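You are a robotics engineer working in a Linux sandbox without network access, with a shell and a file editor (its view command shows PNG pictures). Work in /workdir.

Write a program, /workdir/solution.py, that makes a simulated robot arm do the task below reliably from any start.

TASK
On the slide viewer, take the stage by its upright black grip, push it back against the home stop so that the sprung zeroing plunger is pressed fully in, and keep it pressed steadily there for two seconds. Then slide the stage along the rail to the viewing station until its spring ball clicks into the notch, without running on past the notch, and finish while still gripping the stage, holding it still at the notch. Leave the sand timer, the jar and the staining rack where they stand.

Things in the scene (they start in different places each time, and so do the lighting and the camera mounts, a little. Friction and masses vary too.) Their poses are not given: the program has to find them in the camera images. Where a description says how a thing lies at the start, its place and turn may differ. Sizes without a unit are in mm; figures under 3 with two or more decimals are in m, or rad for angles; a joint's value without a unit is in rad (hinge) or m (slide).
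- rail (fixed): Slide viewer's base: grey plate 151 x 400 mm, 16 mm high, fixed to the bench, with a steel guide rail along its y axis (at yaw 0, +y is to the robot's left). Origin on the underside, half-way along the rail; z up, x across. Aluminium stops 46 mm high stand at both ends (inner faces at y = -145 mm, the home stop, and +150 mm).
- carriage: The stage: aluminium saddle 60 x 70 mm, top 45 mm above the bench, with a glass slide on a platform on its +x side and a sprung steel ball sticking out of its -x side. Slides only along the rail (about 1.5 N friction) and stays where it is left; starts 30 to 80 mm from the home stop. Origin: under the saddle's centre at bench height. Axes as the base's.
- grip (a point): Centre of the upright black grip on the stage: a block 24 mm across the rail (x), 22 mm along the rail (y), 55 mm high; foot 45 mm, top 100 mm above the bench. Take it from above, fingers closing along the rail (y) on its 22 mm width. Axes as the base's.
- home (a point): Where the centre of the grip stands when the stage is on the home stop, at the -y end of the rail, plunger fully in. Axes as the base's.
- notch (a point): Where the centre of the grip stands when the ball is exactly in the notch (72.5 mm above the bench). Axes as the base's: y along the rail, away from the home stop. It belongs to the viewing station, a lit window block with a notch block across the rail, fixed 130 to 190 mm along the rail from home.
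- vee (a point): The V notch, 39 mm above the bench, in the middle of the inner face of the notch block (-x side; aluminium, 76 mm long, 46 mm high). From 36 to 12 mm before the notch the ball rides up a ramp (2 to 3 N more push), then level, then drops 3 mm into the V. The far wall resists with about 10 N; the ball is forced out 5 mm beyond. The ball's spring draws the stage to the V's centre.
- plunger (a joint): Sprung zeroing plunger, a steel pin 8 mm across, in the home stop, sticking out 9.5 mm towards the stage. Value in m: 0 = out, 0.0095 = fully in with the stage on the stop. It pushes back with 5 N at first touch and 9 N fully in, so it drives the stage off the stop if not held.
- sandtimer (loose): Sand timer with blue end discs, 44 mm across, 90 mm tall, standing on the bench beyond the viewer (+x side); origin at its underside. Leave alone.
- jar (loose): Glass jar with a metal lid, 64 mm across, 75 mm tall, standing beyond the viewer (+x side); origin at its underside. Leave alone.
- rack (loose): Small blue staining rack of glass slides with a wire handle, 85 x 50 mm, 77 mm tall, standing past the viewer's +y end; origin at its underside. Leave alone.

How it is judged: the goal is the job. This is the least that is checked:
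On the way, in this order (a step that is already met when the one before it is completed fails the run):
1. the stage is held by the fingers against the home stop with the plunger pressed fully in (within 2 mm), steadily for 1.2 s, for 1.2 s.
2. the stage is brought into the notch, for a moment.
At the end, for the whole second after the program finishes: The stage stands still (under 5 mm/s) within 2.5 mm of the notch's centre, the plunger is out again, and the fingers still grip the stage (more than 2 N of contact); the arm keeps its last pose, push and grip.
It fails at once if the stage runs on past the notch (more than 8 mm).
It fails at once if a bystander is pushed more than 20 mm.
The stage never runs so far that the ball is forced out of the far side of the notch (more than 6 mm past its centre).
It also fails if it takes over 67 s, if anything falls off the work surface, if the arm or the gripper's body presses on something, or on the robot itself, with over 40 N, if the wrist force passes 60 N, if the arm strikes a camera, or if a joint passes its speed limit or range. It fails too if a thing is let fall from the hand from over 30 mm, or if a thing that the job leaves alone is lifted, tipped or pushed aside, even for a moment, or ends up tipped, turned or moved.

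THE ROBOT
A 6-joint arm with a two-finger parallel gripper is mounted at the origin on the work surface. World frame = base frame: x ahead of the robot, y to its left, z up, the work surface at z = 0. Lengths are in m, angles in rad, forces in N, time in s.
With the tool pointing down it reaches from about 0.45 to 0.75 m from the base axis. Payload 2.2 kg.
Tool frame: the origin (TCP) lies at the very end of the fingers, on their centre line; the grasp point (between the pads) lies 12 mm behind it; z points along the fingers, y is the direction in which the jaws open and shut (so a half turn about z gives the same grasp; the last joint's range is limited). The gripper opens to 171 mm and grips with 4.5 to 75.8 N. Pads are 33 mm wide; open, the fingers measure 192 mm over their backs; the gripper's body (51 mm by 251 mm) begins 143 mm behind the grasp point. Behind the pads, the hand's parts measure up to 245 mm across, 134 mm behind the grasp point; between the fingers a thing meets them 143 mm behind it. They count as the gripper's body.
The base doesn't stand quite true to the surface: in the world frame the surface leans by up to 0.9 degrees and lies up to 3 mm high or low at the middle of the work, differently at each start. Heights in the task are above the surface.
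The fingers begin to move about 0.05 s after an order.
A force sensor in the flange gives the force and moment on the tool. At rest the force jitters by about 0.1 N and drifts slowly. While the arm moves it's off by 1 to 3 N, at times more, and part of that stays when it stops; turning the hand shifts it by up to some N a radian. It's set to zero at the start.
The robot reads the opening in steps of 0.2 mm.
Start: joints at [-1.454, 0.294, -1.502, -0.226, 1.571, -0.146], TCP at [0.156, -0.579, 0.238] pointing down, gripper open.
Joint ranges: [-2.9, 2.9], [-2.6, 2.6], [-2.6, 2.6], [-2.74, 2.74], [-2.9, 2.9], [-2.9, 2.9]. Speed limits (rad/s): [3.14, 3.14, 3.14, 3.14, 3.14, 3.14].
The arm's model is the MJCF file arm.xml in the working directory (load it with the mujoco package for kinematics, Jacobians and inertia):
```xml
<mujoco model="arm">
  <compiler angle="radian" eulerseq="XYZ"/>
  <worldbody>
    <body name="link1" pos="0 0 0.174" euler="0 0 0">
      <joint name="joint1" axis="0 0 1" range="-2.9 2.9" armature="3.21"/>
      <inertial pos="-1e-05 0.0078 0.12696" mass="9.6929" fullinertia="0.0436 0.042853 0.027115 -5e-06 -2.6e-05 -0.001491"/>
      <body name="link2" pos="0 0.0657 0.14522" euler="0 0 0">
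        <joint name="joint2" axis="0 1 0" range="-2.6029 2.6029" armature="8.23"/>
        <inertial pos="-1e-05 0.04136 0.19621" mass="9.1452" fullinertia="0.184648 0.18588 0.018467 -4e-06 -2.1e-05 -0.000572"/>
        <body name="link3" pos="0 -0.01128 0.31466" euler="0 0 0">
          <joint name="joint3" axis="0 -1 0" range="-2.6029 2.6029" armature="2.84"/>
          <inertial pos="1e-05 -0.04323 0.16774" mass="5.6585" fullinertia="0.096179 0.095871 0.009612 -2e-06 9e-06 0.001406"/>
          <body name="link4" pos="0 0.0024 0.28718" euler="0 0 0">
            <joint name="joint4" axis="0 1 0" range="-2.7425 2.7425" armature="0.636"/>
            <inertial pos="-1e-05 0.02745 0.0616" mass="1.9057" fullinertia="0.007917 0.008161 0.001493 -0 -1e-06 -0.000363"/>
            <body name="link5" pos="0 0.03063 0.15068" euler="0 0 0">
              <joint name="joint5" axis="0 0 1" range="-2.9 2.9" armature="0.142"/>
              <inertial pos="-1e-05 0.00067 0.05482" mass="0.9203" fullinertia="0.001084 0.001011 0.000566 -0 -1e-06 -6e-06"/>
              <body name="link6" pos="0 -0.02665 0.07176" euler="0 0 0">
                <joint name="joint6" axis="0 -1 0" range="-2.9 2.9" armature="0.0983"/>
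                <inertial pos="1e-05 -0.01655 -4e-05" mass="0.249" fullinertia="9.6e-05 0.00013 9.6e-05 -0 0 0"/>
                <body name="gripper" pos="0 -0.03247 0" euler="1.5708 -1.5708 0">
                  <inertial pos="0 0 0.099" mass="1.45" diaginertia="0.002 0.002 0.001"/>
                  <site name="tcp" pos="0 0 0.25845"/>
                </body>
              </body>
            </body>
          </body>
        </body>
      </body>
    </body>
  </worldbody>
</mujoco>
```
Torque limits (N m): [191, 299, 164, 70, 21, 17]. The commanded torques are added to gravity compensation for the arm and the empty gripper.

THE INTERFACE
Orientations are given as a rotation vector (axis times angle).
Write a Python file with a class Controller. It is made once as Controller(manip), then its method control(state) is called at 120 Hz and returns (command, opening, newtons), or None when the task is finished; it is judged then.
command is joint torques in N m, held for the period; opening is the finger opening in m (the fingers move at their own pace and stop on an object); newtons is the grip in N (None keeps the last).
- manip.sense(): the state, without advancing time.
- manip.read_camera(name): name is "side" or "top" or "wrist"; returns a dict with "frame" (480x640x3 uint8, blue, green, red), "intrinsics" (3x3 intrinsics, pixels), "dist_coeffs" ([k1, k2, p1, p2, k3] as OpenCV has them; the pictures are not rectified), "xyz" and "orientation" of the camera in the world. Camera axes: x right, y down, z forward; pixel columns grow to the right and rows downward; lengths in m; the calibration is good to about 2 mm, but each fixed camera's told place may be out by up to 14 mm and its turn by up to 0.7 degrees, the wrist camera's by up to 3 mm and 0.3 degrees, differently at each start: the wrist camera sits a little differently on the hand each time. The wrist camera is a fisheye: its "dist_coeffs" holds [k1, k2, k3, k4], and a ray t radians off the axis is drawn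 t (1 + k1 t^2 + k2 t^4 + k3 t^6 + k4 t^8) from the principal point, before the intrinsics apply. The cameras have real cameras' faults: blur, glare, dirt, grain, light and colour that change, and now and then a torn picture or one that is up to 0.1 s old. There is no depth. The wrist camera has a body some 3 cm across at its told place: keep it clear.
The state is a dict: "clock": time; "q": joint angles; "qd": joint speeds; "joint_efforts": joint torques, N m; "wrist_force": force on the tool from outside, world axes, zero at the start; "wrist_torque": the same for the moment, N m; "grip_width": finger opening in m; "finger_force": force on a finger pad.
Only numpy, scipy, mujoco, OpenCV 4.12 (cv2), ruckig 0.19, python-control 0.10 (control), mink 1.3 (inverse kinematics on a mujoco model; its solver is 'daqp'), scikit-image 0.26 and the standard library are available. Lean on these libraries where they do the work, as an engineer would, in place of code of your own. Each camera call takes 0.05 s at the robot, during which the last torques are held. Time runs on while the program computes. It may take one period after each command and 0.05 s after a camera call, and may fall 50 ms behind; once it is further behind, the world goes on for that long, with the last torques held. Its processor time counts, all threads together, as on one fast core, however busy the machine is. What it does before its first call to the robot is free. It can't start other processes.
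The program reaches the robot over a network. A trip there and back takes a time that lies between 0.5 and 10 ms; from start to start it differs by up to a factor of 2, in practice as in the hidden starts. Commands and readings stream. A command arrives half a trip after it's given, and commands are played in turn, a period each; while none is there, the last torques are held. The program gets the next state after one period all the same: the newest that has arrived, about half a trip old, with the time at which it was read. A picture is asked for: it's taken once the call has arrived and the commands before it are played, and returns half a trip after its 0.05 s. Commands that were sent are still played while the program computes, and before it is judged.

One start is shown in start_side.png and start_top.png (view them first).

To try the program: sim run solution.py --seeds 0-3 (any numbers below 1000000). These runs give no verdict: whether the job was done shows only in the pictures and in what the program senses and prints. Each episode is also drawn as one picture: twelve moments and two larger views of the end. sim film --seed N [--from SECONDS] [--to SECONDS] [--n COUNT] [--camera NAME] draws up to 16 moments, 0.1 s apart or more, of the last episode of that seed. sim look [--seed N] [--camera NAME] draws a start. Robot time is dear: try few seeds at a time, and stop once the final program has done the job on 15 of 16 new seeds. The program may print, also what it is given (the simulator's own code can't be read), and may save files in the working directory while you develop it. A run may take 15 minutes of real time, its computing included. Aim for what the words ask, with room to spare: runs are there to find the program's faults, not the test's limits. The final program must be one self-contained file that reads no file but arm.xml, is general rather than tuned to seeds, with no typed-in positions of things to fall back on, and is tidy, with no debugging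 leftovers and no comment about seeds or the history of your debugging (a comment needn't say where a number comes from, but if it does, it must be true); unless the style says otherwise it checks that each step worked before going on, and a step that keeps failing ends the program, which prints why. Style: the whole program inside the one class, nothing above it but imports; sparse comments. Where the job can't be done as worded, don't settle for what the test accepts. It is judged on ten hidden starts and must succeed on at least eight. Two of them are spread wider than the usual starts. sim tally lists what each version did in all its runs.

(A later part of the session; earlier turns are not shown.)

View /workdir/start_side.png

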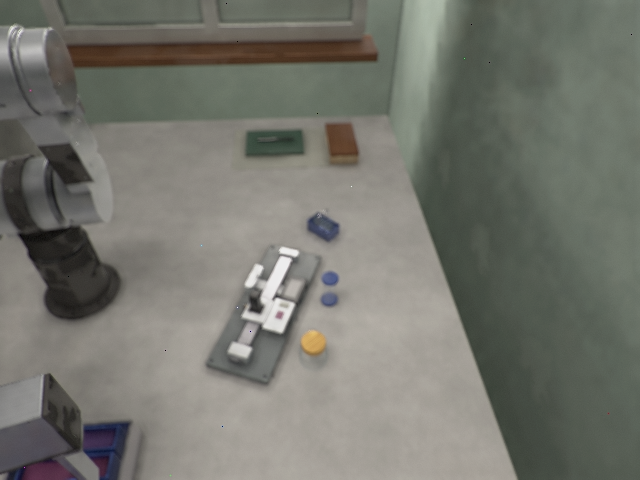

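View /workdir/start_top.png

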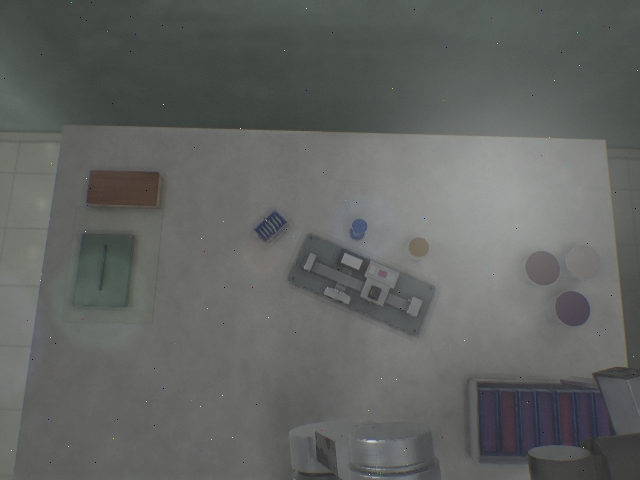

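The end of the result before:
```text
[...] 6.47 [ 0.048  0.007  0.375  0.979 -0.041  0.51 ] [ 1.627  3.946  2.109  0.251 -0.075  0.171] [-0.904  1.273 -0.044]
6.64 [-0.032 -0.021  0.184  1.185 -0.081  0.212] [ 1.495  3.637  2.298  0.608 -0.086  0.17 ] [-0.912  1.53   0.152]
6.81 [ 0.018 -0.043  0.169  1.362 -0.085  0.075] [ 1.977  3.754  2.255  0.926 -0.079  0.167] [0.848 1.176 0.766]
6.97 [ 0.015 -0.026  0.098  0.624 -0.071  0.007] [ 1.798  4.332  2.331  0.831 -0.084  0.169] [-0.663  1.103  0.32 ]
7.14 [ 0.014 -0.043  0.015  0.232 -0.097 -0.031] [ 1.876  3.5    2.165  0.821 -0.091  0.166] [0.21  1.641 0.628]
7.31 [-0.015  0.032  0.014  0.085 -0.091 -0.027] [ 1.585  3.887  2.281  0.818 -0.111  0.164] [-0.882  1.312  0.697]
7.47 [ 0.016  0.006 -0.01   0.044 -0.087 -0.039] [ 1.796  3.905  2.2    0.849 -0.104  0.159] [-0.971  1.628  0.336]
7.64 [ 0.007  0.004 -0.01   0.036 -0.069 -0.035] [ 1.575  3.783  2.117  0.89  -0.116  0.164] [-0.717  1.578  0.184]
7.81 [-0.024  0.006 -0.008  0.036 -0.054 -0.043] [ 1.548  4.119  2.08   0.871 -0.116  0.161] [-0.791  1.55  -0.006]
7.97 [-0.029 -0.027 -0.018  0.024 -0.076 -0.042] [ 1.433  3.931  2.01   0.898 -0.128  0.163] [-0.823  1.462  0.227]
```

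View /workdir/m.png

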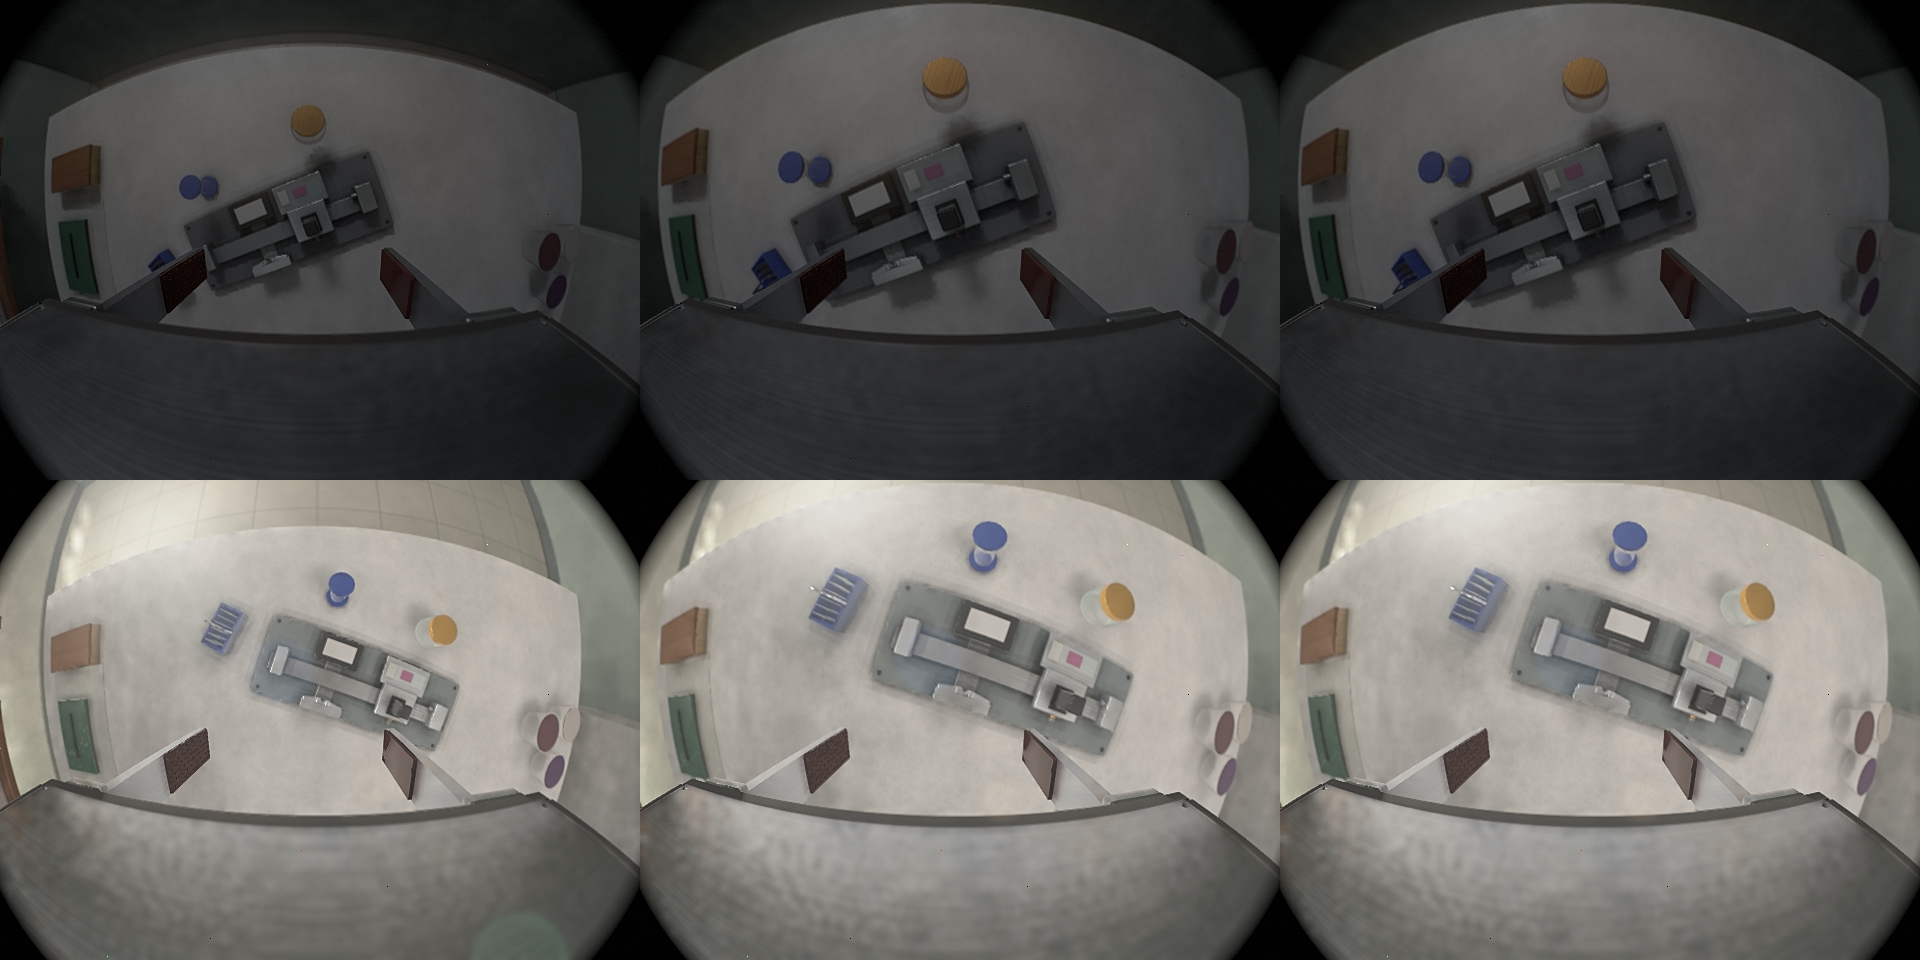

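```bash
cd /workdir; cat > vis.py <<'E'
import pickle,glob,numpy as np,cv2
from scipy.spatial.transform import Rotation as Rot
np.set_printoptions(precision=4,suppress=True,linewidth=170)
def proj(c,P):
    X=(P-c['xyz'])@Rot.from_rotvec(c['orientation']).as_matrix(); K=c['intrinsics'];k=c['dist_coeffs']
    sh=X.shape[:-1]; X=X.reshape(-1,1,3)
    if len(k)==4: uv=cv2.fisheye.projectPoints(X,np.zeros(3),np.zeros(3),K,k)[0]
    else: uv=cv2.projectPoints(X,np.zeros(3),np.zeros(3),K,k)[0]
    return uv.reshape(*sh,2)
def back(c,uv,z):
    K=c['intrinsics'];k=c['dist_coeffs'];uv=np.array(uv,float).reshape(-1,1,2)
    n=(cv2.fisheye.undistortPoints(uv,K,k) if len(k)==4 else cv2.undistortPoints(uv,K,k)).reshape(-1,2)
    d=np.c_[n,np.ones(len(n))]@Rot.from_rotvec(c['orientation']).as_matrix().T
    return c['xyz']+d*((z-c['xyz'][2])/d[:,2])[:,None]
def ortho(c,o,yaw,z,res=.00025):
    y,x=np.meshgrid(np.arange(.22,-.22,-res),np.arange(.11,-.09,-res))
    P=np.stack([x,y,x*0+z],-1)@Rot.from_euler('z',yaw).as_matrix().T+[o[0],o[1],0]
    uv=proj(c,P).astype('f4'); im=cv2.remap(c['frame'],uv[...,0],uv[...,1],cv2.INTER_CUBIC).astype('f4')
    return np.clip(im/np.percentile(im,99.5)*255,0,255).astype('u1')
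E
python -c "
from vis import *
import matplotlib.pyplot as plt
F=sorted(glob.glob('data/p1_*'))
fig,ax=plt.subplots(2,2,figsize=(22,11))
for i,(f,uv) in enumerate(zip(F,([[379,128],[408,214],[155,221]],[[487,197],[462,269],[267,106]]))):
  log,pics=pickle.load(open(f,'rb'));c=pics[4]
  P=back(c,uv,.016);print(P)
  d=P[2]-P[0];yaw=np.arctan2(-d[0],d[1]);o=(P[1]+P[2])/2;print(o,yaw,np.linalg.norm(d),np.linalg.norm(P[1]-P[0]))
  for j,z in enumerate((.016,.046)):
    ax[i,j].imshow(ortho(c,o,yaw,z)[...,::-1],extent=(220,-220,-90,110));ax[i,j].set_xticks(range(-220,221,20));ax[i,j].set_yticks(range(-90,111,10))
plt.tight_layout();plt.savefig('m.png',dpi=90)
"
```

View /workdir/m.png

```text
[[ 0.7059 -0.1123  0.016 ]
 [ 0.5815 -0.1582  0.016 ]
 [ 0.5734  0.2409  0.016 ]]
[0.5775 0.0413 0.016 ] 0.3588499927805193 0.37722671307034783 0.13256313927858715
[[ 0.6147 -0.3045  0.016 ]
 [ 0.4928 -0.2661  0.016 ]
 [ 0.7382  0.0481  0.016 ]]
[ 0.6155 -0.109   0.016 ] -0.33685583654198936 0.373673516313852 0.1277854878931322
```

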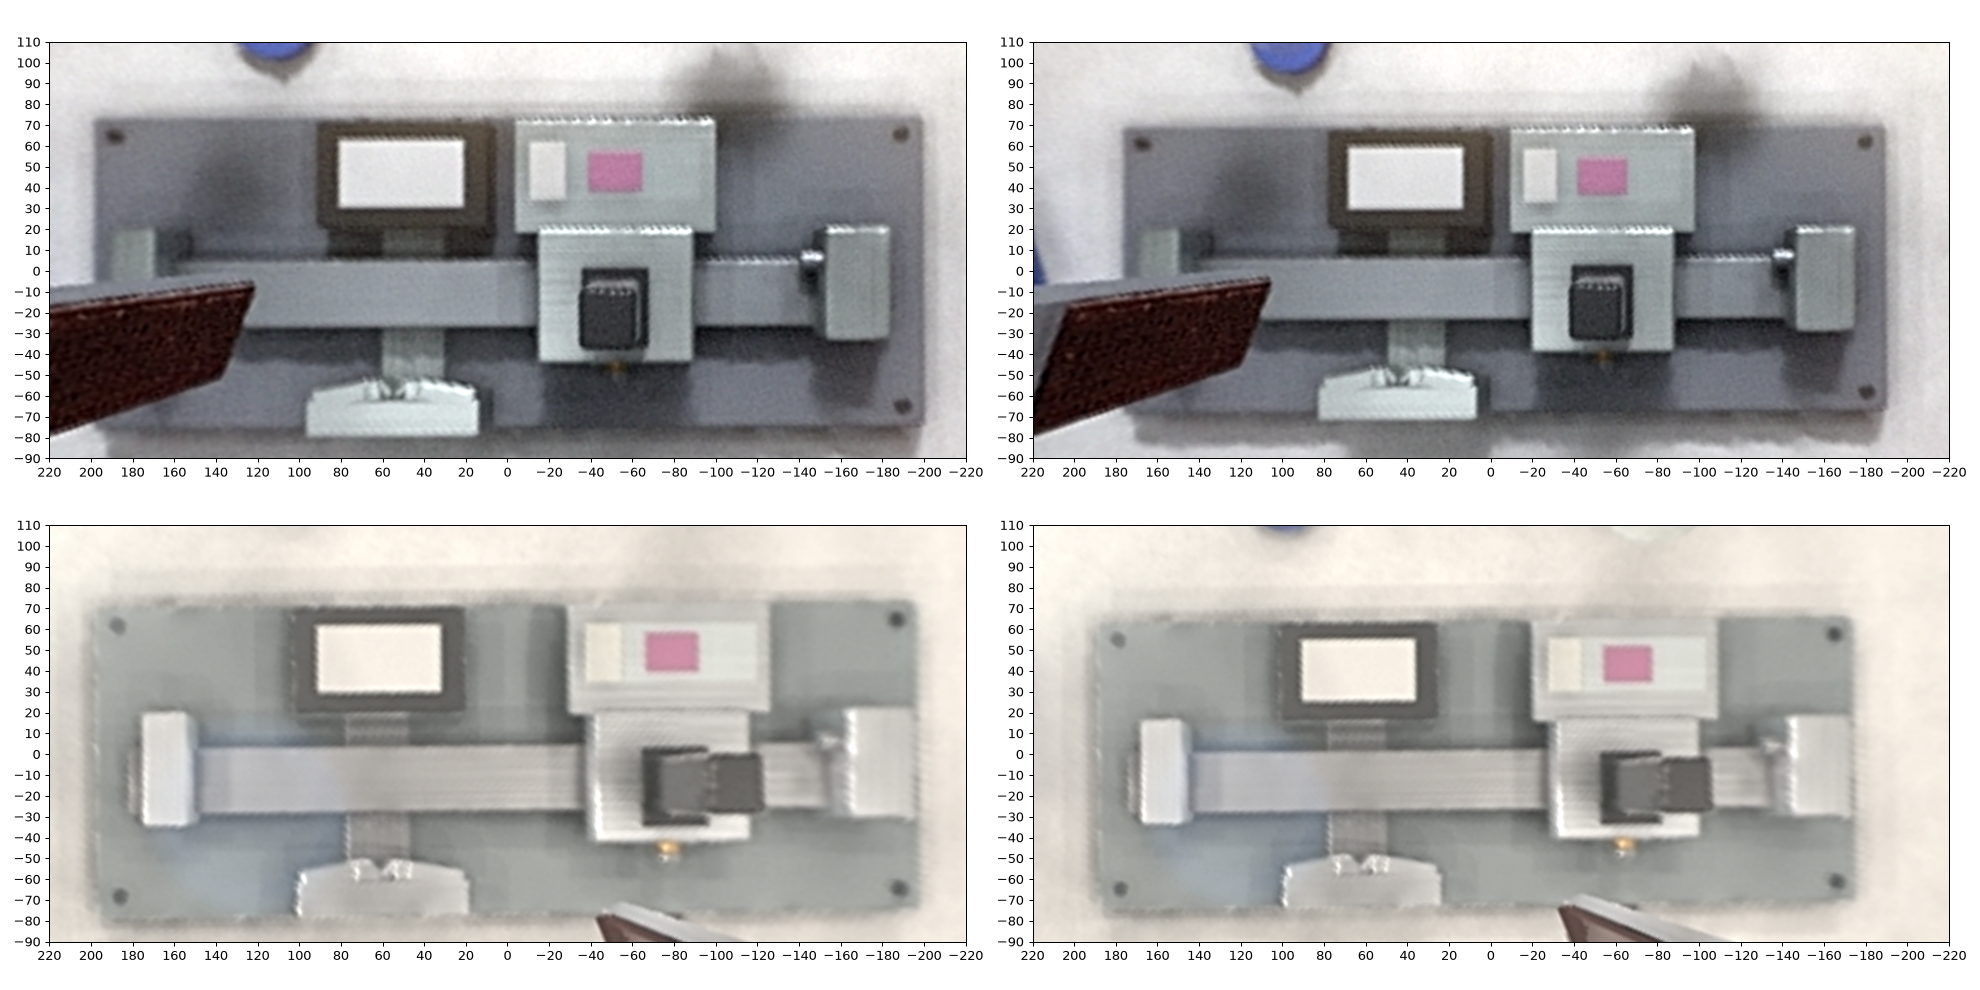

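```bash
cd /workdir; cat > geo.py <<'E'
from vis import *
from scipy.optimize import least_squares
from scipy.ndimage import map_coordinates
import sys
# name: part, x0,x1,y0,y1,z, polarity, sides
B={'plate':(0,-65,86,-200,200,16,-1,'0123'),'rail':(0,-15,15,-145,150,28,1,'01'),
'home':(0,-25,25,-170,-145,46,1,'012'),'far':(0,-25,25,150,170,46,1,'013'),
'saddle':(1,-30,30,-35,35,45,1,'023'),'plat':(1,30,80,-45,45,42,1,'23'),'pink':(1,47,65,-12,12,43,-1,'0123'),
'collar':(1,-16,16,-15,15,50,-1,'0123'),
'win':(2,41,73,-29,29,30,1,'0123'),'wblock':(2,31,83,-40,40,30,-1,'23'),'nb':(2,-62,-46,-38,38,46,1,'023')}
names=list(B); G0=np.array([B[n][1:6] for n in names],float)
S=[]
for i,n in enumerate(names):
    for s in B[n][7]:
        s=int(s);L=(G0[i,3]-G0[i,2]) if s<2 else G0[i,1]-G0[i,0]
        for u in np.linspace(.12,.88,max(5,int(L/7))): S.append((i,s,u))
S=np.array(S);bi=S[:,0].astype(int);si=S[:,1].astype(int);U=S[:,2]
part=np.array([B[n][0] for n in names])[bi];pol=np.array([B[n][6] for n in names])[bi]
N=np.array([[-1,0,0],[1,0,0],[0,-1,0],[0,1,0]])[si]
def local(G,p):
    g=G[bi];e=g[np.arange(len(g)),si]
    x=np.where(si<2,e,g[:,0]+U*(g[:,1]-g[:,0]));y=np.where(si>=2,e,g[:,2]+U*(g[:,3]-g[:,2]))
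    return np.c_[x,y+np.array([0,p[6],p[7]])[part],g[:,4]]
def W(L,p): return (L@Rot.from_euler('xyz',p[3:6]/1000).as_matrix().T+p[:3])/1000
def measure(c,G,p,r):
    L=local(G,p);t=np.arange(-r-1,r+1.01,.25)
    im=cv2.GaussianBlur(np.log(c['frame'][...,1].astype('f4')+8),(0,0),.7)
    T=np.cross(N,[0,0,1]);pr=0
    for k in(-1.5,0,1.5):
        uv=proj(c,W((L[:,None]+k*T[:,None]+N[:,None]*t[:,None]).reshape(-1,3),p)).astype('f4').reshape(len(L),-1,2)
        pr=pr+np.exp(cv2.remap(im,uv[...,0],uv[...,1],cv2.INTER_CUBIC))
    g=(pr[:,:-8]-pr[:,8:])*pol[:,None]/pr.mean();k=g.argmax(1);ok=(k>0)&(k<g.shape[1]-1)&(g.max(1)>.04)
    return proj(c,W(L+N*t[4:-4][k][:,None],p)),ok
def resid(c,G,p,uv):
    L=local(G,p);a=proj(c,W(L,p));T=proj(c,W(L+np.cross(N,[0,0,1]),p))-a;T/=np.linalg.norm(T,axis=1)[:,None]
    d=uv-a;return d[:,0]*T[:,1]-d[:,1]*T[:,0]
def fit(V,P,free=True):
  G=G0.copy();P=np.array(P,float);n=len(P)
  for it,r in enumerate((7,5,4,3,2.5,2.5)):
    M=[[measure(c,G,P[i],r) for c in V[i]] for i in range(n)]
    w=np.full(G.shape,.3 if it>1 else 30);w[0,[2,3,4]]=30;w[4,4]=30;w[[2,3,10],4]=30;w[4,:4]=3
    def f(x):
        p=x[:8*n].reshape(n,8);g=x[8*n:].reshape(G.shape)
        return np.concatenate([resid(c,g,p[i],m[0])[m[1]] for i in range(n) for c,m in zip(V[i],M[i])]+[((g-G0)*w).ravel()[w.ravel()<1]*.3,np.repeat(((g-G0)*w).ravel()[w.ravel()>1],20),p[:,3:5].ravel()*.1])
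    s=least_squares(f,np.r_[P.ravel(),G.ravel()],loss='cauchy',f_scale=.6,max_nfev=8);P=s.x[:8*n].reshape(n,8);G=s.x[8*n:].reshape(G.shape)
  return P,G,M
if __name__=='__main__':
  V=[pickle.load(open(f,'rb'))[1][3:] for f in sorted(glob.glob('data/p1_*'))];V=[[v[0],v[1],v[3]] for v in V]
  P,G,M=fit(V,[[577.5-9.5,41.3-3.5,0,0,0,359,-53,48],[615.5-11,-109+4,-3,0,0,-337,-72,62]])
  np.set_printoptions(precision=1);print(P)
  for n,g in zip(names,G):print(n,g)
  ims=[]
  for i in range(2):
    c=V[i][1];im=cv2.resize(np.clip(c['frame']*(255/np.percentile(c['frame'],99)),0,255).astype('u1'),None,fx=5,fy=5,interpolation=cv2.INTER_CUBIC);uv=(proj(c,W(local(G,P[i]),P[i]))+.5)*5
    for a in uv:cv2.circle(im,tuple(a.astype(int)),2,(0,0,255),-1)
    m=uv.mean(0).astype(int);ims.append(im[m[1]-450:m[1]+450,m[0]-750:m[0]+750])
  cv2.imwrite('m.png',np.vstack(ims))
E
time python geo.py
```

View /workdir/m.png

```text
[[ 568.8   37.7   -0.1   -1.3   20.   364.2  -52.4   45.4]
 [ 606.8 -101.6   -0.6  -16.5    0.1 -326.2  -70.3   57.9]]
plate [ -72.1   83.6 -200.   200.    16. ]
rail [ -15.7   14.2 -144.8  150.2   27.1]
home [ -25.    28.3 -174.1 -144.9   46. ]
far [-20.2  32.9 150.  171.   46. ]
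saddle [-30.  30. -35.  35.  45.]
plat [ 30.   80.  -45.6  43.8  41.6]
pink [ 44.5  62.1 -13.   11.1  45.3]
collar [-16.   11.6 -16.   14.4  48.7]
win [ 39.1  69.6 -28.5  27.9  34.6]
wblock [ 31.   83.  -41.3  42.7  25.3]
nb [-61.8 -46.  -38.   37.4  46. ]

real	0m6.259s
user	0m15.004s
sys	0m0.205s
```

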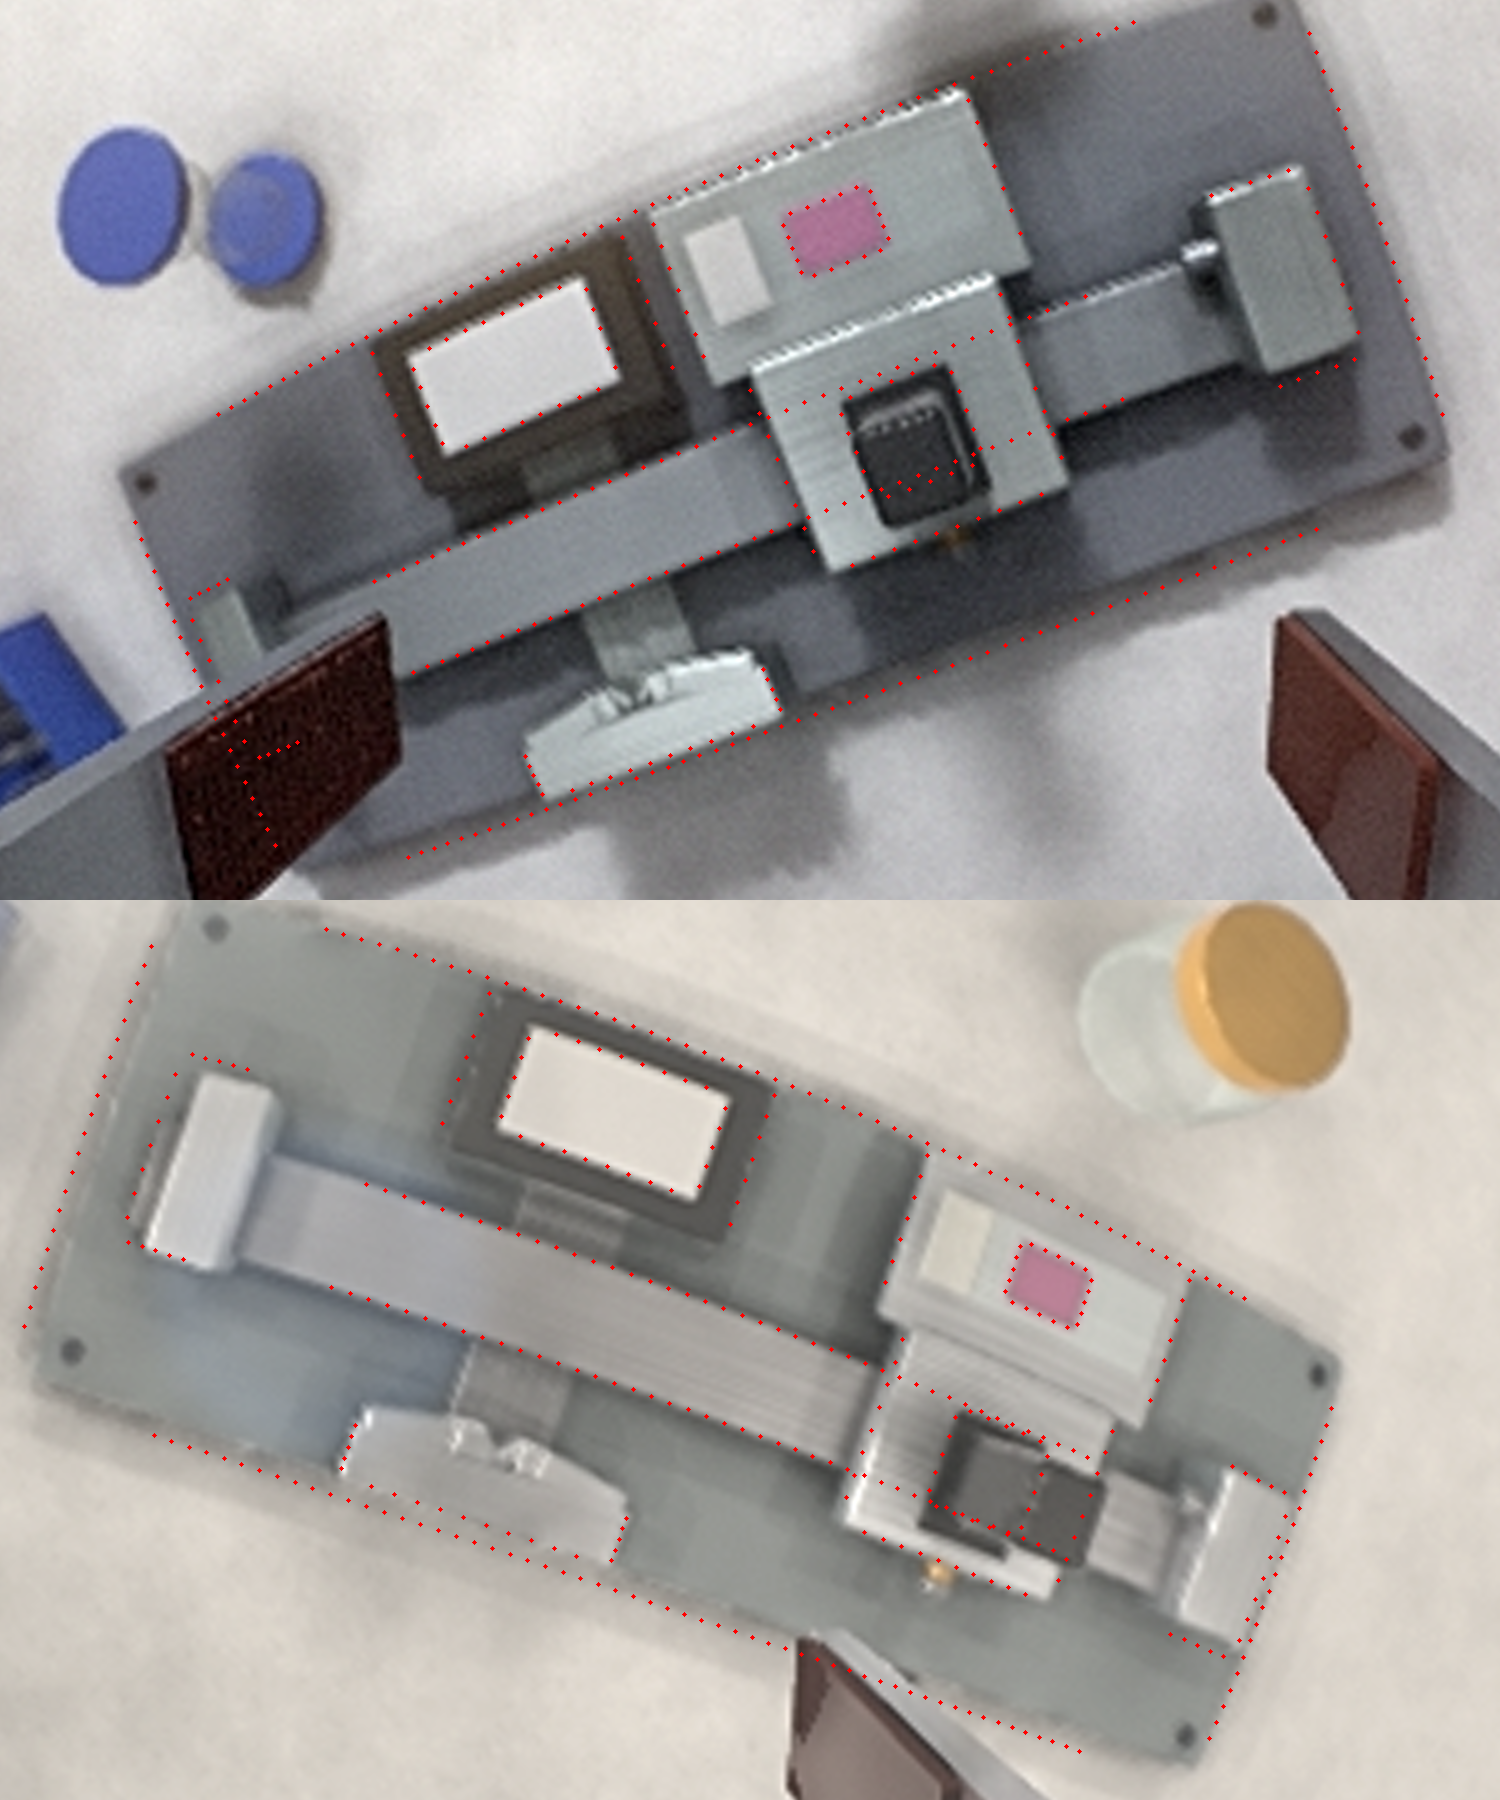

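```bash
cd /workdir; cat > solution.py <<'E'
import cv2
import mujoco
import numpy as np
from scipy.optimize import least_squares
from scipy.spatial.transform import Rotation


class Controller:
    """Finds the slide viewer, zeroes its stage on the home stop and slides it into the notch.

    The job is a generator that yields once per control period. Viewer frame: origin under the
    middle of the guide rail, y along it. A viewer estimate is the vector
    (x, y, z, roll, pitch, yaw, stage y, notch y).
    """

    class Failure(Exception):
        pass

    DT = 1 / 120
    BANDWIDTH = 23.0
    JOINT_FRICTION = np.array([1.6, 3.7, 2.1, 0.85, 0.05, 0.16])

    HOME_Y = -0.110
    STAGE_RANGE = (-0.095, -0.015)
    NOTCH_RANGE = (0.005, 0.095)
    GRIP_WIDTH = 0.022
    HOVER_Z = 0.135
    GRASP_Z = 0.064
    GRIP_FORCE = 50.0
    PRESS_FORCE = 18.0

    BASE, STAGE, STATION = 0, 1, 2
    # Top faces: part, (x0, x1, y0, y1, z) in mm, rough grey level, +1 if brighter than its
    # surroundings, and the sides (0..3 = x0, x1, y0, y1) that make dependable edges.
    FACES = (
        (BASE, (-68, 83, -200, 200, 16), 0.45, -1, (0, 1, 2, 3)),
        (BASE, (-15, 15, -145, 150, 27), 0.75, 1, (0, 1)),
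        (BASE, (-25, 25, -170, -145, 46), 0.9, 1, (0, 1)),
        (BASE, (-25, 25, 150, 166, 46), 0.9, 1, (0, 1)),
        (STATION, (31, 80, -40, 40, 34), 0.25, -1, (2, 3)),
        (STATION, (39, 69, -28, 28, 35), 1.0, 1, (0, 1, 2, 3)),
        (STATION, (-62, -48, -38, 38, 46), 0.9, 1, (2, 3)),
        (STAGE, (30, 78, -45, 45, 42), 0.9, 1, (2, 3)),
        (STAGE, (45, 63, -12, 12, 44), 0.6, -1, (0, 1, 2, 3)),
        (STAGE, (-30, 30, -35, 35, 45), 0.9, 1, (0, 2, 3)),
        (STAGE, (-16, 16, -15, 15, 49), 0.2, -1, (0, 1, 2, 3)),
    )

    def __init__(self, manip):
        cv2.setNumThreads(1)
        self.manip = manip
        self.model = mujoco.MjModel.from_xml_path("arm.xml")
        self.data = mujoco.MjData(self.model)
        self.build_edges()
        self.state = None
        self.q_ref = None
        self.qd_ref = np.zeros(6)
        self.qdd_ref = np.zeros(6)
        self.trim = np.zeros(6)
        self.in_contact = False
        self.force = np.zeros(3)
        self.force_zero = np.zeros(3)
        self.opening = 0.171
        self.job = self.run()

    def control(self, state):
        self.state = state
        if self.q_ref is None:
            self.q_ref = np.array(state["q"])
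        self.force += 0.15 * (state["wrist_force"] - self.force)
        try:
            next(self.job)
        except StopIteration:
            return None
        except self.Failure as why:
            print("Stopped:", why)
            return None
        return self.servo(), self.opening, self.GRIP_FORCE

    # ---- The job

    def run(self):
        yield from self.wait(0.2)
        viewer = yield from self.find_viewer()
        viewer = yield from self.survey_viewer(viewer)
        yield from self.take_grip(viewer)
        yield from self.press_home(viewer)
        yield from self.seat_in_notch(viewer)
        print("Done: the stage was zeroed and is held in the notch.")

    def find_viewer(self):
        for camera in ("top", "side", "top"):
            view = yield from self.photograph(camera)
            viewer, score = yield from self.match_outline(
                view, (0.6, 0.0), (0.45, 0.65), np.radians(np.arange(-88, 89, 4)))
            print("coarse", viewer, score)
            if score > 0.45:
                return viewer
        raise self.Failure("the fixed cameras do not show the slide viewer")

    def survey_viewer(self, viewer):
        for height in (self.HOVER_Z + 0.01, self.HOVER_Z + 0.04, self.HOVER_Z + 0.02):
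            views = []
            for along in (-0.035, 0.07):
                yield from self.move_over(viewer, (-0.066, along, height))
                views.append((yield from self.photograph("wrist")))
            viewer, _ = yield from self.match_outline(
                views[0], viewer[:2], (0.29, 0.29), viewer[5] + np.radians(np.arange(-8, 8.1, 1)))
            viewer, support = yield from self.fit_viewer(views, viewer)
            print("fine", viewer, support)
            if support.min() > 0.4:
                return viewer
        raise self.Failure("the wrist camera's pictures do not fit the slide viewer")

    def take_grip(self, viewer):
        self.opening = 0.06
        yield from self.move_over(viewer, (0, viewer[6], self.HOVER_Z))
        yield from self.wait(0.3)
        self.force_zero = self.force.copy()
        for _ in self.move_over(viewer, (0, viewer[6], self.GRASP_Z), 1.6):
            if np.linalg.norm(self.force - self.force_zero) > 12:
                raise self.Failure("the fingers met something on the way down to the grip")
            yield
        yield from self.wait(0.4)
        self.force_zero = self.force.copy()
        self.begin_contact(viewer)
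        for opening in np.arange(self.opening, 0.008, -0.04 * self.DT):
            self.opening = opening
            yield from self.glide(0)
        yield from self.dwell(0.4)
        print("grip", self.state["grip_width"], self.state["finger_force"])
        self.check_grip()

    def press_home(self, viewer):
        home = self.position() + self.HOME_Y - viewer[6]
        while self.push() > -self.PRESS_FORCE:
            self.check_grip()
            if self.position() < home - 0.01:
                raise self.Failure("the home stop is not where it was seen")
            yield from self.glide(-0.03 if self.position() > home + 0.016 else -0.01)
        yield from self.dwell(2.6)
        print("home", self.position() - home, self.push())
        self.notch = home + viewer[7] - self.HOME_Y

    def seat_in_notch(self, viewer):
        notch = self.notch
        while self.position() < notch - 0.04:
            yield from self.glide(0.035)
        while self.position() < notch - 0.014:
            yield from self.glide(0.015)
        while self.position() < notch + 0.003 and not (self.position() > notch - 0.005 and self.push() > 7):
            yield from self.glide(0.005)
        yield from self.dwell(0.3)
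        for _ in range(240):
            yield from self.glide(np.clip(-0.001 * self.push(), -0.004, 0.004))
        yield from self.dwell(0.5)
        print("notch", self.position() - notch, self.push())

    def check_grip(self):
        if abs(self.state["grip_width"] - self.GRIP_WIDTH) > 0.004 or self.state["finger_force"] < 5:
            raise self.Failure("the fingers do not hold the grip")

    # ---- Motion along the rail

    def begin_contact(self, viewer):
        self.axes = Rotation.from_euler("xyz", viewer[3:6]).as_matrix()
        self.target, self.attitude, _ = self.kinematics(self.q_ref)
        self.velocity = np.zeros(3)
        self.in_contact = True

    def position(self):
        return self.kinematics(self.state["q"])[0] @ self.axes[:, 1]

    def push(self):
        return (self.force_zero - self.force) @ self.axes[:, 1]

    def glide(self, speed):
        """One period along the rail at `speed`, giving way to forces across it."""
        load = (self.force - self.force_zero) @ self.axes
        if np.linalg.norm(load) > 35:
            raise self.Failure("the stage is jammed")
        wanted = 0.0005 * (load - np.clip(load, -1.5, 1.5))
        wanted[1] = speed
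        self.velocity += np.clip(wanted - self.velocity, -0.15 * self.DT, 0.15 * self.DT)
        self.target = self.target + self.axes @ self.velocity * self.DT
        q = self.solve_pose(self.target, self.attitude)
        self.qd_ref = (q - self.q_ref) / self.DT
        self.q_ref = q
        yield

    def dwell(self, seconds):
        for _ in range(round(seconds / self.DT)):
            yield from self.glide(0)

    # ---- The arm

    def servo(self):
        q, qd, w = self.state["q"], self.state["qd"], self.BANDWIDTH
        self.data.qpos[:] = q
        self.data.qvel[:] = self.qd_ref
        mujoco.mj_forward(self.model, self.data)
        inertia = np.zeros((6, 6))
        mujoco.mj_fullM(self.model, self.data, inertia)
        error = self.q_ref - q
        # In contact the integrator is frozen, which leaves the arm a plain spring.
        if not self.in_contact:
            self.trim += inertia @ error * 4 * w * w * self.DT
        acceleration = self.qdd_ref + w * w * error + 1.6 * w * (self.qd_ref - qd)
        friction = self.JOINT_FRICTION * np.tanh(self.qd_ref / 0.003)
        return inertia @ acceleration + self.trim + friction

    def kinematics(self, q):
        self.data.qpos[:] = q
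        mujoco.mj_kinematics(self.model, self.data)
        mujoco.mj_comPos(self.model, self.data)
        jacobian = np.zeros((6, 6))
        mujoco.mj_jacSite(self.model, self.data, jacobian[:3], jacobian[3:], 0)
        return self.data.site_xpos[0].copy(), self.data.site_xmat[0].reshape(3, 3).copy(), jacobian

    def solve_pose(self, position, attitude):
        q = self.q_ref.copy()
        for _ in range(60):
            p, r, jacobian = self.kinematics(q)
            error = np.r_[position - p, Rotation.from_matrix(attitude @ r.T).as_rotvec()]
            if np.abs(error).max() < 1e-7 and np.all(np.abs(q) < self.model.jnt_range[:, 1] - 0.05):
                return q
            step = np.linalg.solve(jacobian, error)
            q += step / max(1, np.abs(step).max() / 0.25)
        raise self.Failure("the viewer is out of the arm's reach")

    def move_over(self, viewer, point, seconds=1.0):
        """Points the hand down at `point` of the viewer frame, jaws along the rail."""
        attitude = Rotation.from_euler("xyz", viewer[3:6]).as_matrix() @ np.diag([1.0, -1, -1])
        target = self.to_world(viewer, np.array(point))
        if np.linalg.norm(target - self.kinematics(self.q_ref)[0]) > 0.25:
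            yield from self.move_joints(self.solve_pose(target + (0, 0, 0.12), attitude), 1.0)
        yield from self.move_joints(self.solve_pose(target, attitude), seconds)

    def move_joints(self, goal, seconds):
        start, span = self.q_ref, goal - self.q_ref
        steps = round(max(seconds, 1.9 * np.abs(span).max()) / self.DT)
        seconds = steps * self.DT
        for u in np.linspace(0, 1, steps + 1)[1:]:
            self.q_ref = start + span * u ** 3 * (10 - 15 * u + 6 * u * u)
            self.qd_ref = span * 30 * (u * (1 - u)) ** 2 / seconds
            self.qdd_ref = span * 60 * u * (1 - u) * (1 - 2 * u) / seconds ** 2
            yield

    def wait(self, seconds):
        for _ in range(round(seconds / self.DT)):
            yield

    # ---- Vision

    def photograph(self, camera):
        """The median of three pictures, which drops tears and much of the grain."""
        yield from self.wait(0.3)
        frames = []
        for _ in range(3):
            view = self.manip.read_camera(camera)
            frames.append(view["frame"][..., 1])
            yield from self.wait(0.08)
        a, b, c = frames
        median = np.maximum(np.minimum(a, b), np.minimum(np.maximum(a, b), c))
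        return dict(view, grey=cv2.GaussianBlur(median.astype(np.float32), (0, 0), 0.7))

    @staticmethod
    def to_world(viewer, points):
        return points @ Rotation.from_euler("xyz", viewer[3:6]).as_matrix().T + viewer[:3]

    @staticmethod
    def project(view, points):
        rays = (points - view["xyz"]) @ Rotation.from_rotvec(view["orientation"]).as_matrix()
        k, lens = view["dist_coeffs"], view["intrinsics"]
        x, y = rays[..., 0] / rays[..., 2], rays[..., 1] / rays[..., 2]
        r2 = x * x + y * y + 1e-12
        if len(k) == 4:
            t = np.arctan(np.sqrt(r2))
            scale = t * np.polyval(np.r_[k[::-1], 1], t * t) / np.sqrt(r2)
            u, v = x * scale, y * scale
        else:
            scale = np.polyval([k[4], k[1], k[0], 1], r2)
            u = x * scale + 2 * k[2] * x * y + k[3] * (r2 + 2 * x * x)
            v = y * scale + 2 * k[3] * x * y + k[2] * (r2 + 2 * y * y)
        return np.stack([lens[0, 0] * u + lens[0, 2], lens[1, 1] * v + lens[1, 2]], -1)

    def sample(self, view, points):
        pixels = self.project(view, points).astype(np.float32)
        return cv2.remap(view["grey"], pixels, None, cv2.INTER_LINEAR, borderMode=cv2.BORDER_REPLICATE)

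    def match_outline(self, view, centre, reach, yaws):
        """Correlates a sketch of the viewer with a plan view of the bench."""
        cell, half = 0.004, 58
        xs, ys = (c + np.arange(-r, r, cell) for c, r in zip(centre, reach))
        grid = np.stack(np.meshgrid(xs, ys, [0.028]), -1)[:, :, 0]
        plan = np.log(self.sample(view, grid) + 8)
        yield
        plan = self.band_pass(plan)
        shifts = (0, np.mean(self.STAGE_RANGE), np.mean(self.NOTCH_RANGE))
        x, y = np.meshgrid(*[np.arange(-half, half + 1) * cell] * 2)
        sketch = np.ones(x.shape, np.float32)
        for part, box, grey, _, _ in self.FACES:
            x0, x1, y0, y1, _ = np.array(box) / 1000
            # Parts whose place along the rail is unknown are smeared over their range.
            slack = 0.002 if part == self.BASE else 0.03
            cover = np.clip(0.5 + np.minimum(x - x0, x1 - x) / cell, 0, 1) * (
                np.clip((y - shifts[part] - y0) / (2 * slack), -0.5, 0.5)
                - np.clip((y - shifts[part] - y1) / (2 * slack), -0.5, 0.5))
            sketch += (cover * (grey - sketch)).astype(np.float32)
        sketch = self.band_pass(np.log(sketch))
        best, viewer = -1, None
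        for yaw in yaws:
            yield
            turn = cv2.getRotationMatrix2D((half, half), -np.degrees(yaw), 1)
            scores = cv2.matchTemplate(plan, cv2.warpAffine(sketch, turn, sketch.shape), cv2.TM_CCOEFF_NORMED)
            _, score, _, (i, j) = cv2.minMaxLoc(scores)
            if score > best:
                best, viewer = score, np.array([xs[i + half], ys[j + half], 0, 0, 0, yaw, *shifts[1:]])
        return viewer, best

    @staticmethod
    def band_pass(image):
        return cv2.GaussianBlur(image, (0, 0), 1) - cv2.GaussianBlur(image, (0, 0), 6)

    def build_edges(self):
        rows = []
        for part, box, _, sign, sides in self.FACES:
            for side in sides:
                across, along = side // 2, 1 - side // 2
                low, high = box[2 * along] + 3, box[2 * along + 1] - 3
                for spot in np.linspace(low, high, int(np.clip((high - low) / 5, 5, 24))):
                    point, normal = np.array([0.0, 0.0, box[4]]), np.zeros(3)
                    point[across], point[along] = box[side], spot
                    normal[across] = 1 if side % 2 else -1
                    rows.append((point / 1000, normal, part, sign))
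        self.edge_point, self.edge_normal, self.edge_part, self.edge_sign = map(np.array, zip(*rows))
        self.edge_tangent = np.cross(self.edge_normal, (0, 0, 1))

    def placed_edges(self, viewer):
        return self.edge_point + np.outer(np.r_[0, viewer[6:]][self.edge_part], (0, 1, 0))

    def edge_contrast(self, view, viewer, points, which):
        """Relative step in brightness, of the expected sign, at points[edge, candidate]."""
        normal = 0.001 * self.edge_normal[which, None]
        inside, outside = (self.sample(view, self.to_world(viewer, points + s * normal)) for s in (-1, 1))
        return self.edge_sign[which, None] * (inside - outside) / (inside + outside + 16)

    def scan_part(self, views, viewer, part, span):
        which = (self.edge_part == part) & (self.edge_normal[:, 1] != 0)
        shifts = np.arange(*span, 0.001)
        points = self.edge_point[which, None] + np.outer(shifts, (0, 1, 0))
        score = sum(np.tanh(self.edge_contrast(v, viewer, points, which) / 0.06).sum(0) for v in views)
        return shifts[score.argmax()]

    def find_edges(self, view, viewer, reach):
        offsets = np.linspace(-reach, reach, 25)
        points = self.placed_edges(viewer)[:, None] + offsets[:, None] * self.edge_normal[:, None]
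        contrast = sum(self.edge_contrast(view, viewer, points + s * self.edge_tangent[:, None], slice(None))
                       for s in (-0.001, 0.001)) / 2
        peak = contrast.argmax(1)
        found = (peak > 0) & (peak < len(offsets) - 1) & (contrast.max(1) > 0.015)
        return self.to_world(viewer, points[np.arange(len(peak)), peak]), found

    def edge_misfit(self, views, sightings, viewer):
        """Distances in mm between the model's edges and the sight lines to the edges found."""
        axes = Rotation.from_euler("xyz", viewer[3:6]).as_matrix()
        model = self.placed_edges(viewer)
        misfit = []
        for view, (points, _) in zip(views, sightings):
            eye, rays = (view["xyz"] - viewer[:3]) @ axes, (points - view["xyz"]) @ axes
            hits = eye + rays * ((model[:, 2] - eye[2]) / rays[:, 2])[:, None]
            misfit.append(1000 * ((hits - model) * self.edge_normal).sum(1))
        return np.array(misfit)

    def fit_viewer(self, views, viewer):
        """Fits the model's edges; also gives the share of each part's edges that were seen."""
        viewer = viewer.copy()
        prior = np.array([0, 0, 1 / 0.002, 1 / 0.003, 1 / 0.003, 0, 0, 0])
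        for reach in (0.007, 0.005, 0.004, 0.003, 0.0025, 0.0025):
            if reach > 0.0045:
                viewer[6] = self.scan_part(views, viewer, self.STAGE, self.STAGE_RANGE)
                viewer[7] = self.scan_part(views, viewer, self.STATION, self.NOTCH_RANGE)
            sightings = []
            for view in views:
                yield
                sightings.append(self.find_edges(view, viewer, reach))
            found = np.array([seen for _, seen in sightings])
            for _ in range(3):
                yield
                weight = found / np.hypot(1, self.edge_misfit(views, sightings, viewer) / (250 * reach))
                viewer = least_squares(
                    lambda v: np.r_[(weight * self.edge_misfit(views, sightings, v)).ravel(), prior * v],
                    viewer, method="lm", max_nfev=2).x
        good = found & (np.abs(self.edge_misfit(views, sightings, viewer)) < 1.2)
        return viewer, np.array([good[:, self.edge_part == part].mean() for part in range(3)])
E
cat > mkdev.py <<'E'
import sys
src=open('solution.py').read()
open('dev.py','w').write(src+'''
import pickle,time
Base=Controller
class Controller(Base):
    def __init__(s,m):
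        s.log=[];s.views=[];s.fits=[];s.notch=0
        super().__init__(m)
    def photograph(s,c):
        v=yield from super().photograph(c); s.views.append(dict(v,name=c)); return v
    def fit_viewer(s,*a):
        r=yield from super().fit_viewer(*a); s.fits.append(r); return r
    def run(s):
        yield from super().run()
        v=s.manip.read_camera('wrist'); s.views.append(dict(v,name='end')); yield from s.dwell(.1)
    def control(s,st):
        t=time.process_time(); r=super().control(st); t=time.process_time()-t
        l=dict(st,qr=s.q_ref.copy(),cpu=t)
        if s.in_contact: l.update(pos=s.position(),push=s.push(),ref=s.target@s.axes[:,1],load=(s.force-s.force_zero)@s.axes,p=s.kinematics(st['q'])[0]@s.axes)
        s.log.append(l)
        if r is None:
            n='data/r_%d.pkl'%(time.time_ns()//1000000%10**8);print(n)
            pickle.dump(dict(log=s.log,views=s.views,fits=s.fits,notch=s.notch),open(n,'wb'))
        return r
''')
E
cat > off.py <<'E'
from vis import *
import time,solution
C=solution.Controller(None)
def drain(g):
    ts=[]
    while True:
        t=time.process_time()
        try: next(g)
        except StopIteration as e: return e.value,round(max(ts)*1e3,1)
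        ts.append(time.process_time()-t)
def mk(c): return dict(c,grey=cv2.GaussianBlur(c['frame'][...,1].astype('f4'),(0,0),.7))
Y=np.radians(np.arange(-88,89,4))
if __name__=='__main__':
  for f in sorted(glob.glob('data/p1_*')):
    pics=pickle.load(open(f,'rb'))[1]
    for k in(2,0): r=drain(C.match_outline(mk(pics[k]),(.6,0),(.45,.65),Y));print(r)
    v=r[0][0];V=[mk(pics[4]),mk(pics[6])]
    r=drain(C.match_outline(V[0],v[:2],(.29,.29),v[5]+np.radians(np.arange(-8,8.1,1))));print(r)
    print(drain(C.fit_viewer(V,r[0][0])))
  for f in ['start_top.png']+[f'pics/look_{i}.png' for i in range(1,7)]:
    print(drain(C.match_outline(mk(dict(pics[0],frame=cv2.imread(f))),(.6,0),(.45,.65),Y)))
E
OMP_NUM_THREADS=1 python off.py
```

```text
((array([ 0.574 ,  0.006 ,  0.    ,  0.    ,  0.    ,  0.3491, -0.055 ,  0.05  ]), 0.3592093586921692), 9.0)
((array([ 0.558 ,  0.058 ,  0.    ,  0.    ,  0.    ,  0.3491, -0.055 ,  0.05  ]), 0.5365802645683289), 4.4)
((array([ 0.568 ,  0.04  ,  0.    ,  0.    ,  0.    ,  0.3316, -0.055 ,  0.05  ]), 0.3781287670135498), 2.2)
((array([ 0.5688,  0.0377, -0.0014, -0.001 ,  0.0034,  0.3599, -0.0531,  0.0448]), array([0.5244, 0.8466, 0.625 ])), 5.0)
((array([ 0.622 , -0.09  ,  0.    ,  0.    ,  0.    , -0.3491, -0.055 ,  0.05  ]), 0.40792936086654663), 7.0)
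((array([ 0.622 , -0.102 ,  0.    ,  0.    ,  0.    , -0.3491, -0.055 ,  0.05  ]), 0.5355358719825745), 4.4)
((array([ 0.608 , -0.104 ,  0.    ,  0.    ,  0.    , -0.3142, -0.055 ,  0.05  ]), 0.36968615651130676), 2.2)
((array([ 0.6059, -0.1022,  0.0007,  0.0002, -0.0012, -0.3248, -0.0693,  0.0598]), array([0.5518, 0.6534, 0.6875])), 5.0)
((array([ 0.49  , -0.062 ,  0.    ,  0.    ,  0.    , -0.4887, -0.055 ,  0.05  ]), 0.546913743019104), 4.6)
((array([ 0.578 ,  0.038 ,  0.    ,  0.    ,  0.    ,  0.2793, -0.055 ,  0.05  ]), 0.5192651748657227), 4.7)
((array([ 0.622 , -0.102 ,  0.    ,  0.    ,  0.    , -0.3491, -0.055 ,  0.05  ]), 0.5401987433433533), 4.4)
((array([ 0.51  ,  0.006 ,  0.    ,  0.    ,  0.    , -0.0698, -0.055 ,  0.05  ]), 0.56083744764328), 4.6)
((array([ 0.506 , -0.01  ,  0.    ,  0.    ,  0.    , -0.4887, -0.055 ,  0.05  ]), 0.516534686088562), 4.4)
((array([ 0.494 ,  0.094 ,  0.    ,  0.    ,  0.    , -0.2094, -0.055 ,  0.05  ]), 0.4881567060947418), 4.3)
((array([ 0.566 ,  0.018 ,  0.    ,  0.    ,  0.    , -0.2094, -0.055 ,  0.05  ]), 0.581282913684845), 4.3)
```

```bash
cd /workdir; python - <<'E'
s=open('solution.py').read()
s=s.replace('''        best, viewer = -1, None
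''','''        area = ((np.abs(x - 0.0075) < 0.095) & (np.abs(y) < 0.22)).astype(np.float32)
        best, viewer = -1, None
''').replace('''            scores = cv2.matchTemplate(plan, cv2.warpAffine(sketch, turn, sketch.shape), cv2.TM_CCOEFF_NORMED)
''','''            pattern, mask = (cv2.warpAffine(a, turn, a.shape) for a in (sketch * area, area))
            energy = cv2.matchTemplate(plan * plan + 0.02, mask, cv2.TM_CCORR) * (pattern ** 2).sum()
            scores = cv2.matchTemplate(plan, pattern, cv2.TM_CCORR) / np.sqrt(energy)
''').replace("return cv2.GaussianBlur(image, (0, 0), 1) - cv2.GaussianBlur(image, (0, 0), 6)","return np.tanh((cv2.GaussianBlur(image, (0, 0), 1) - cv2.GaussianBlur(image, (0, 0), 6)) / 0.15)")
open('solution.py','w').write(s)
E
cat >> off.py <<'E'
    im=cv2.imread(f); print('   wrong yaws', drain(C.match_outline(mk(dict(pics[0],frame=im)),(.6,0),(.45,.65),np.radians(np.r_[-88:-50:4,50:88:4])))[0][1],'flipped',drain(C.match_outline(mk(dict(pics[0],frame=im)),(.6,0),(.45,.65),Y+np.pi))[0][1])
E
OMP_NUM_THREADS=1 python off.py
```

```text
((array([ 0.574 ,  0.006 ,  0.    ,  0.    ,  0.    ,  0.3491, -0.055 ,  0.05  ]), 0.40246716141700745), 12.2)
((array([ 0.558 ,  0.058 ,  0.    ,  0.    ,  0.    ,  0.3491, -0.055 ,  0.05  ]), 0.572566032409668), 4.6)
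((array([ 0.568 ,  0.036 ,  0.    ,  0.    ,  0.    ,  0.3491, -0.055 ,  0.05  ]), 0.5314410924911499), 2.6)
((array([ 0.5688,  0.0377, -0.0015, -0.0011,  0.0028,  0.3601, -0.0532,  0.0447]), array([0.5152, 0.8636, 0.6161])), 5.8)
((array([ 0.626 , -0.086 ,  0.    ,  0.    ,  0.    , -0.3491, -0.055 ,  0.05  ]), 0.4773454964160919), 6.9)
((array([ 0.622 , -0.102 ,  0.    ,  0.    ,  0.    , -0.3491, -0.055 ,  0.05  ]), 0.5822572708129883), 4.2)
((array([ 0.608 , -0.104 ,  0.    ,  0.    ,  0.    , -0.3142, -0.055 ,  0.05  ]), 0.5711241364479065), 2.6)
((array([ 0.6059, -0.1022,  0.0007,  0.0002, -0.0012, -0.3248, -0.0693,  0.0598]), array([0.5518, 0.6534, 0.6875])), 5.7)
((array([ 0.49  , -0.062 ,  0.    ,  0.    ,  0.    , -0.4887, -0.055 ,  0.05  ]), 0.5543304085731506), 4.9)
   wrong yaws 0.2667843997478485 flipped 0.278351753950119
((array([ 0.582 ,  0.034 ,  0.    ,  0.    ,  0.    ,  0.3491, -0.055 ,  0.05  ]), 0.5485149621963501), 4.5)
   wrong yaws 0.3121796250343323 flipped 0.3671485483646393
((array([ 0.622 , -0.102 ,  0.    ,  0.    ,  0.    , -0.3491, -0.055 ,  0.05  ]), 0.5853527188301086), 4.8)
   wrong yaws 0.28165724873542786 flipped 0.3710431158542633
((array([ 0.51  ,  0.006 ,  0.    ,  0.    ,  0.    , -0.0698, -0.055 ,  0.05  ]), 0.6088918447494507), 4.9)
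   wrong yaws 0.2486514151096344 flipped 0.34000545740127563
((array([ 0.506 , -0.01  ,  0.    ,  0.    ,  0.    , -0.4887, -0.055 ,  0.05  ]), 0.5486981272697449), 5.0)
   wrong yaws 0.2789934575557709 flipped 0.28302910923957825
((array([ 0.494 ,  0.094 ,  0.    ,  0.    ,  0.    , -0.2094, -0.055 ,  0.05  ]), 0.501849889755249), 4.6)
   wrong yaws 0.3567560017108917 flipped 0.3198580741882324
((array([ 0.566 ,  0.018 ,  0.    ,  0.    ,  0.    , -0.2094, -0.055 ,  0.05  ]), 0.6343586444854736), 4.6)
   wrong yaws 0.26866206526756287 flipped 0.35847750306129456
```

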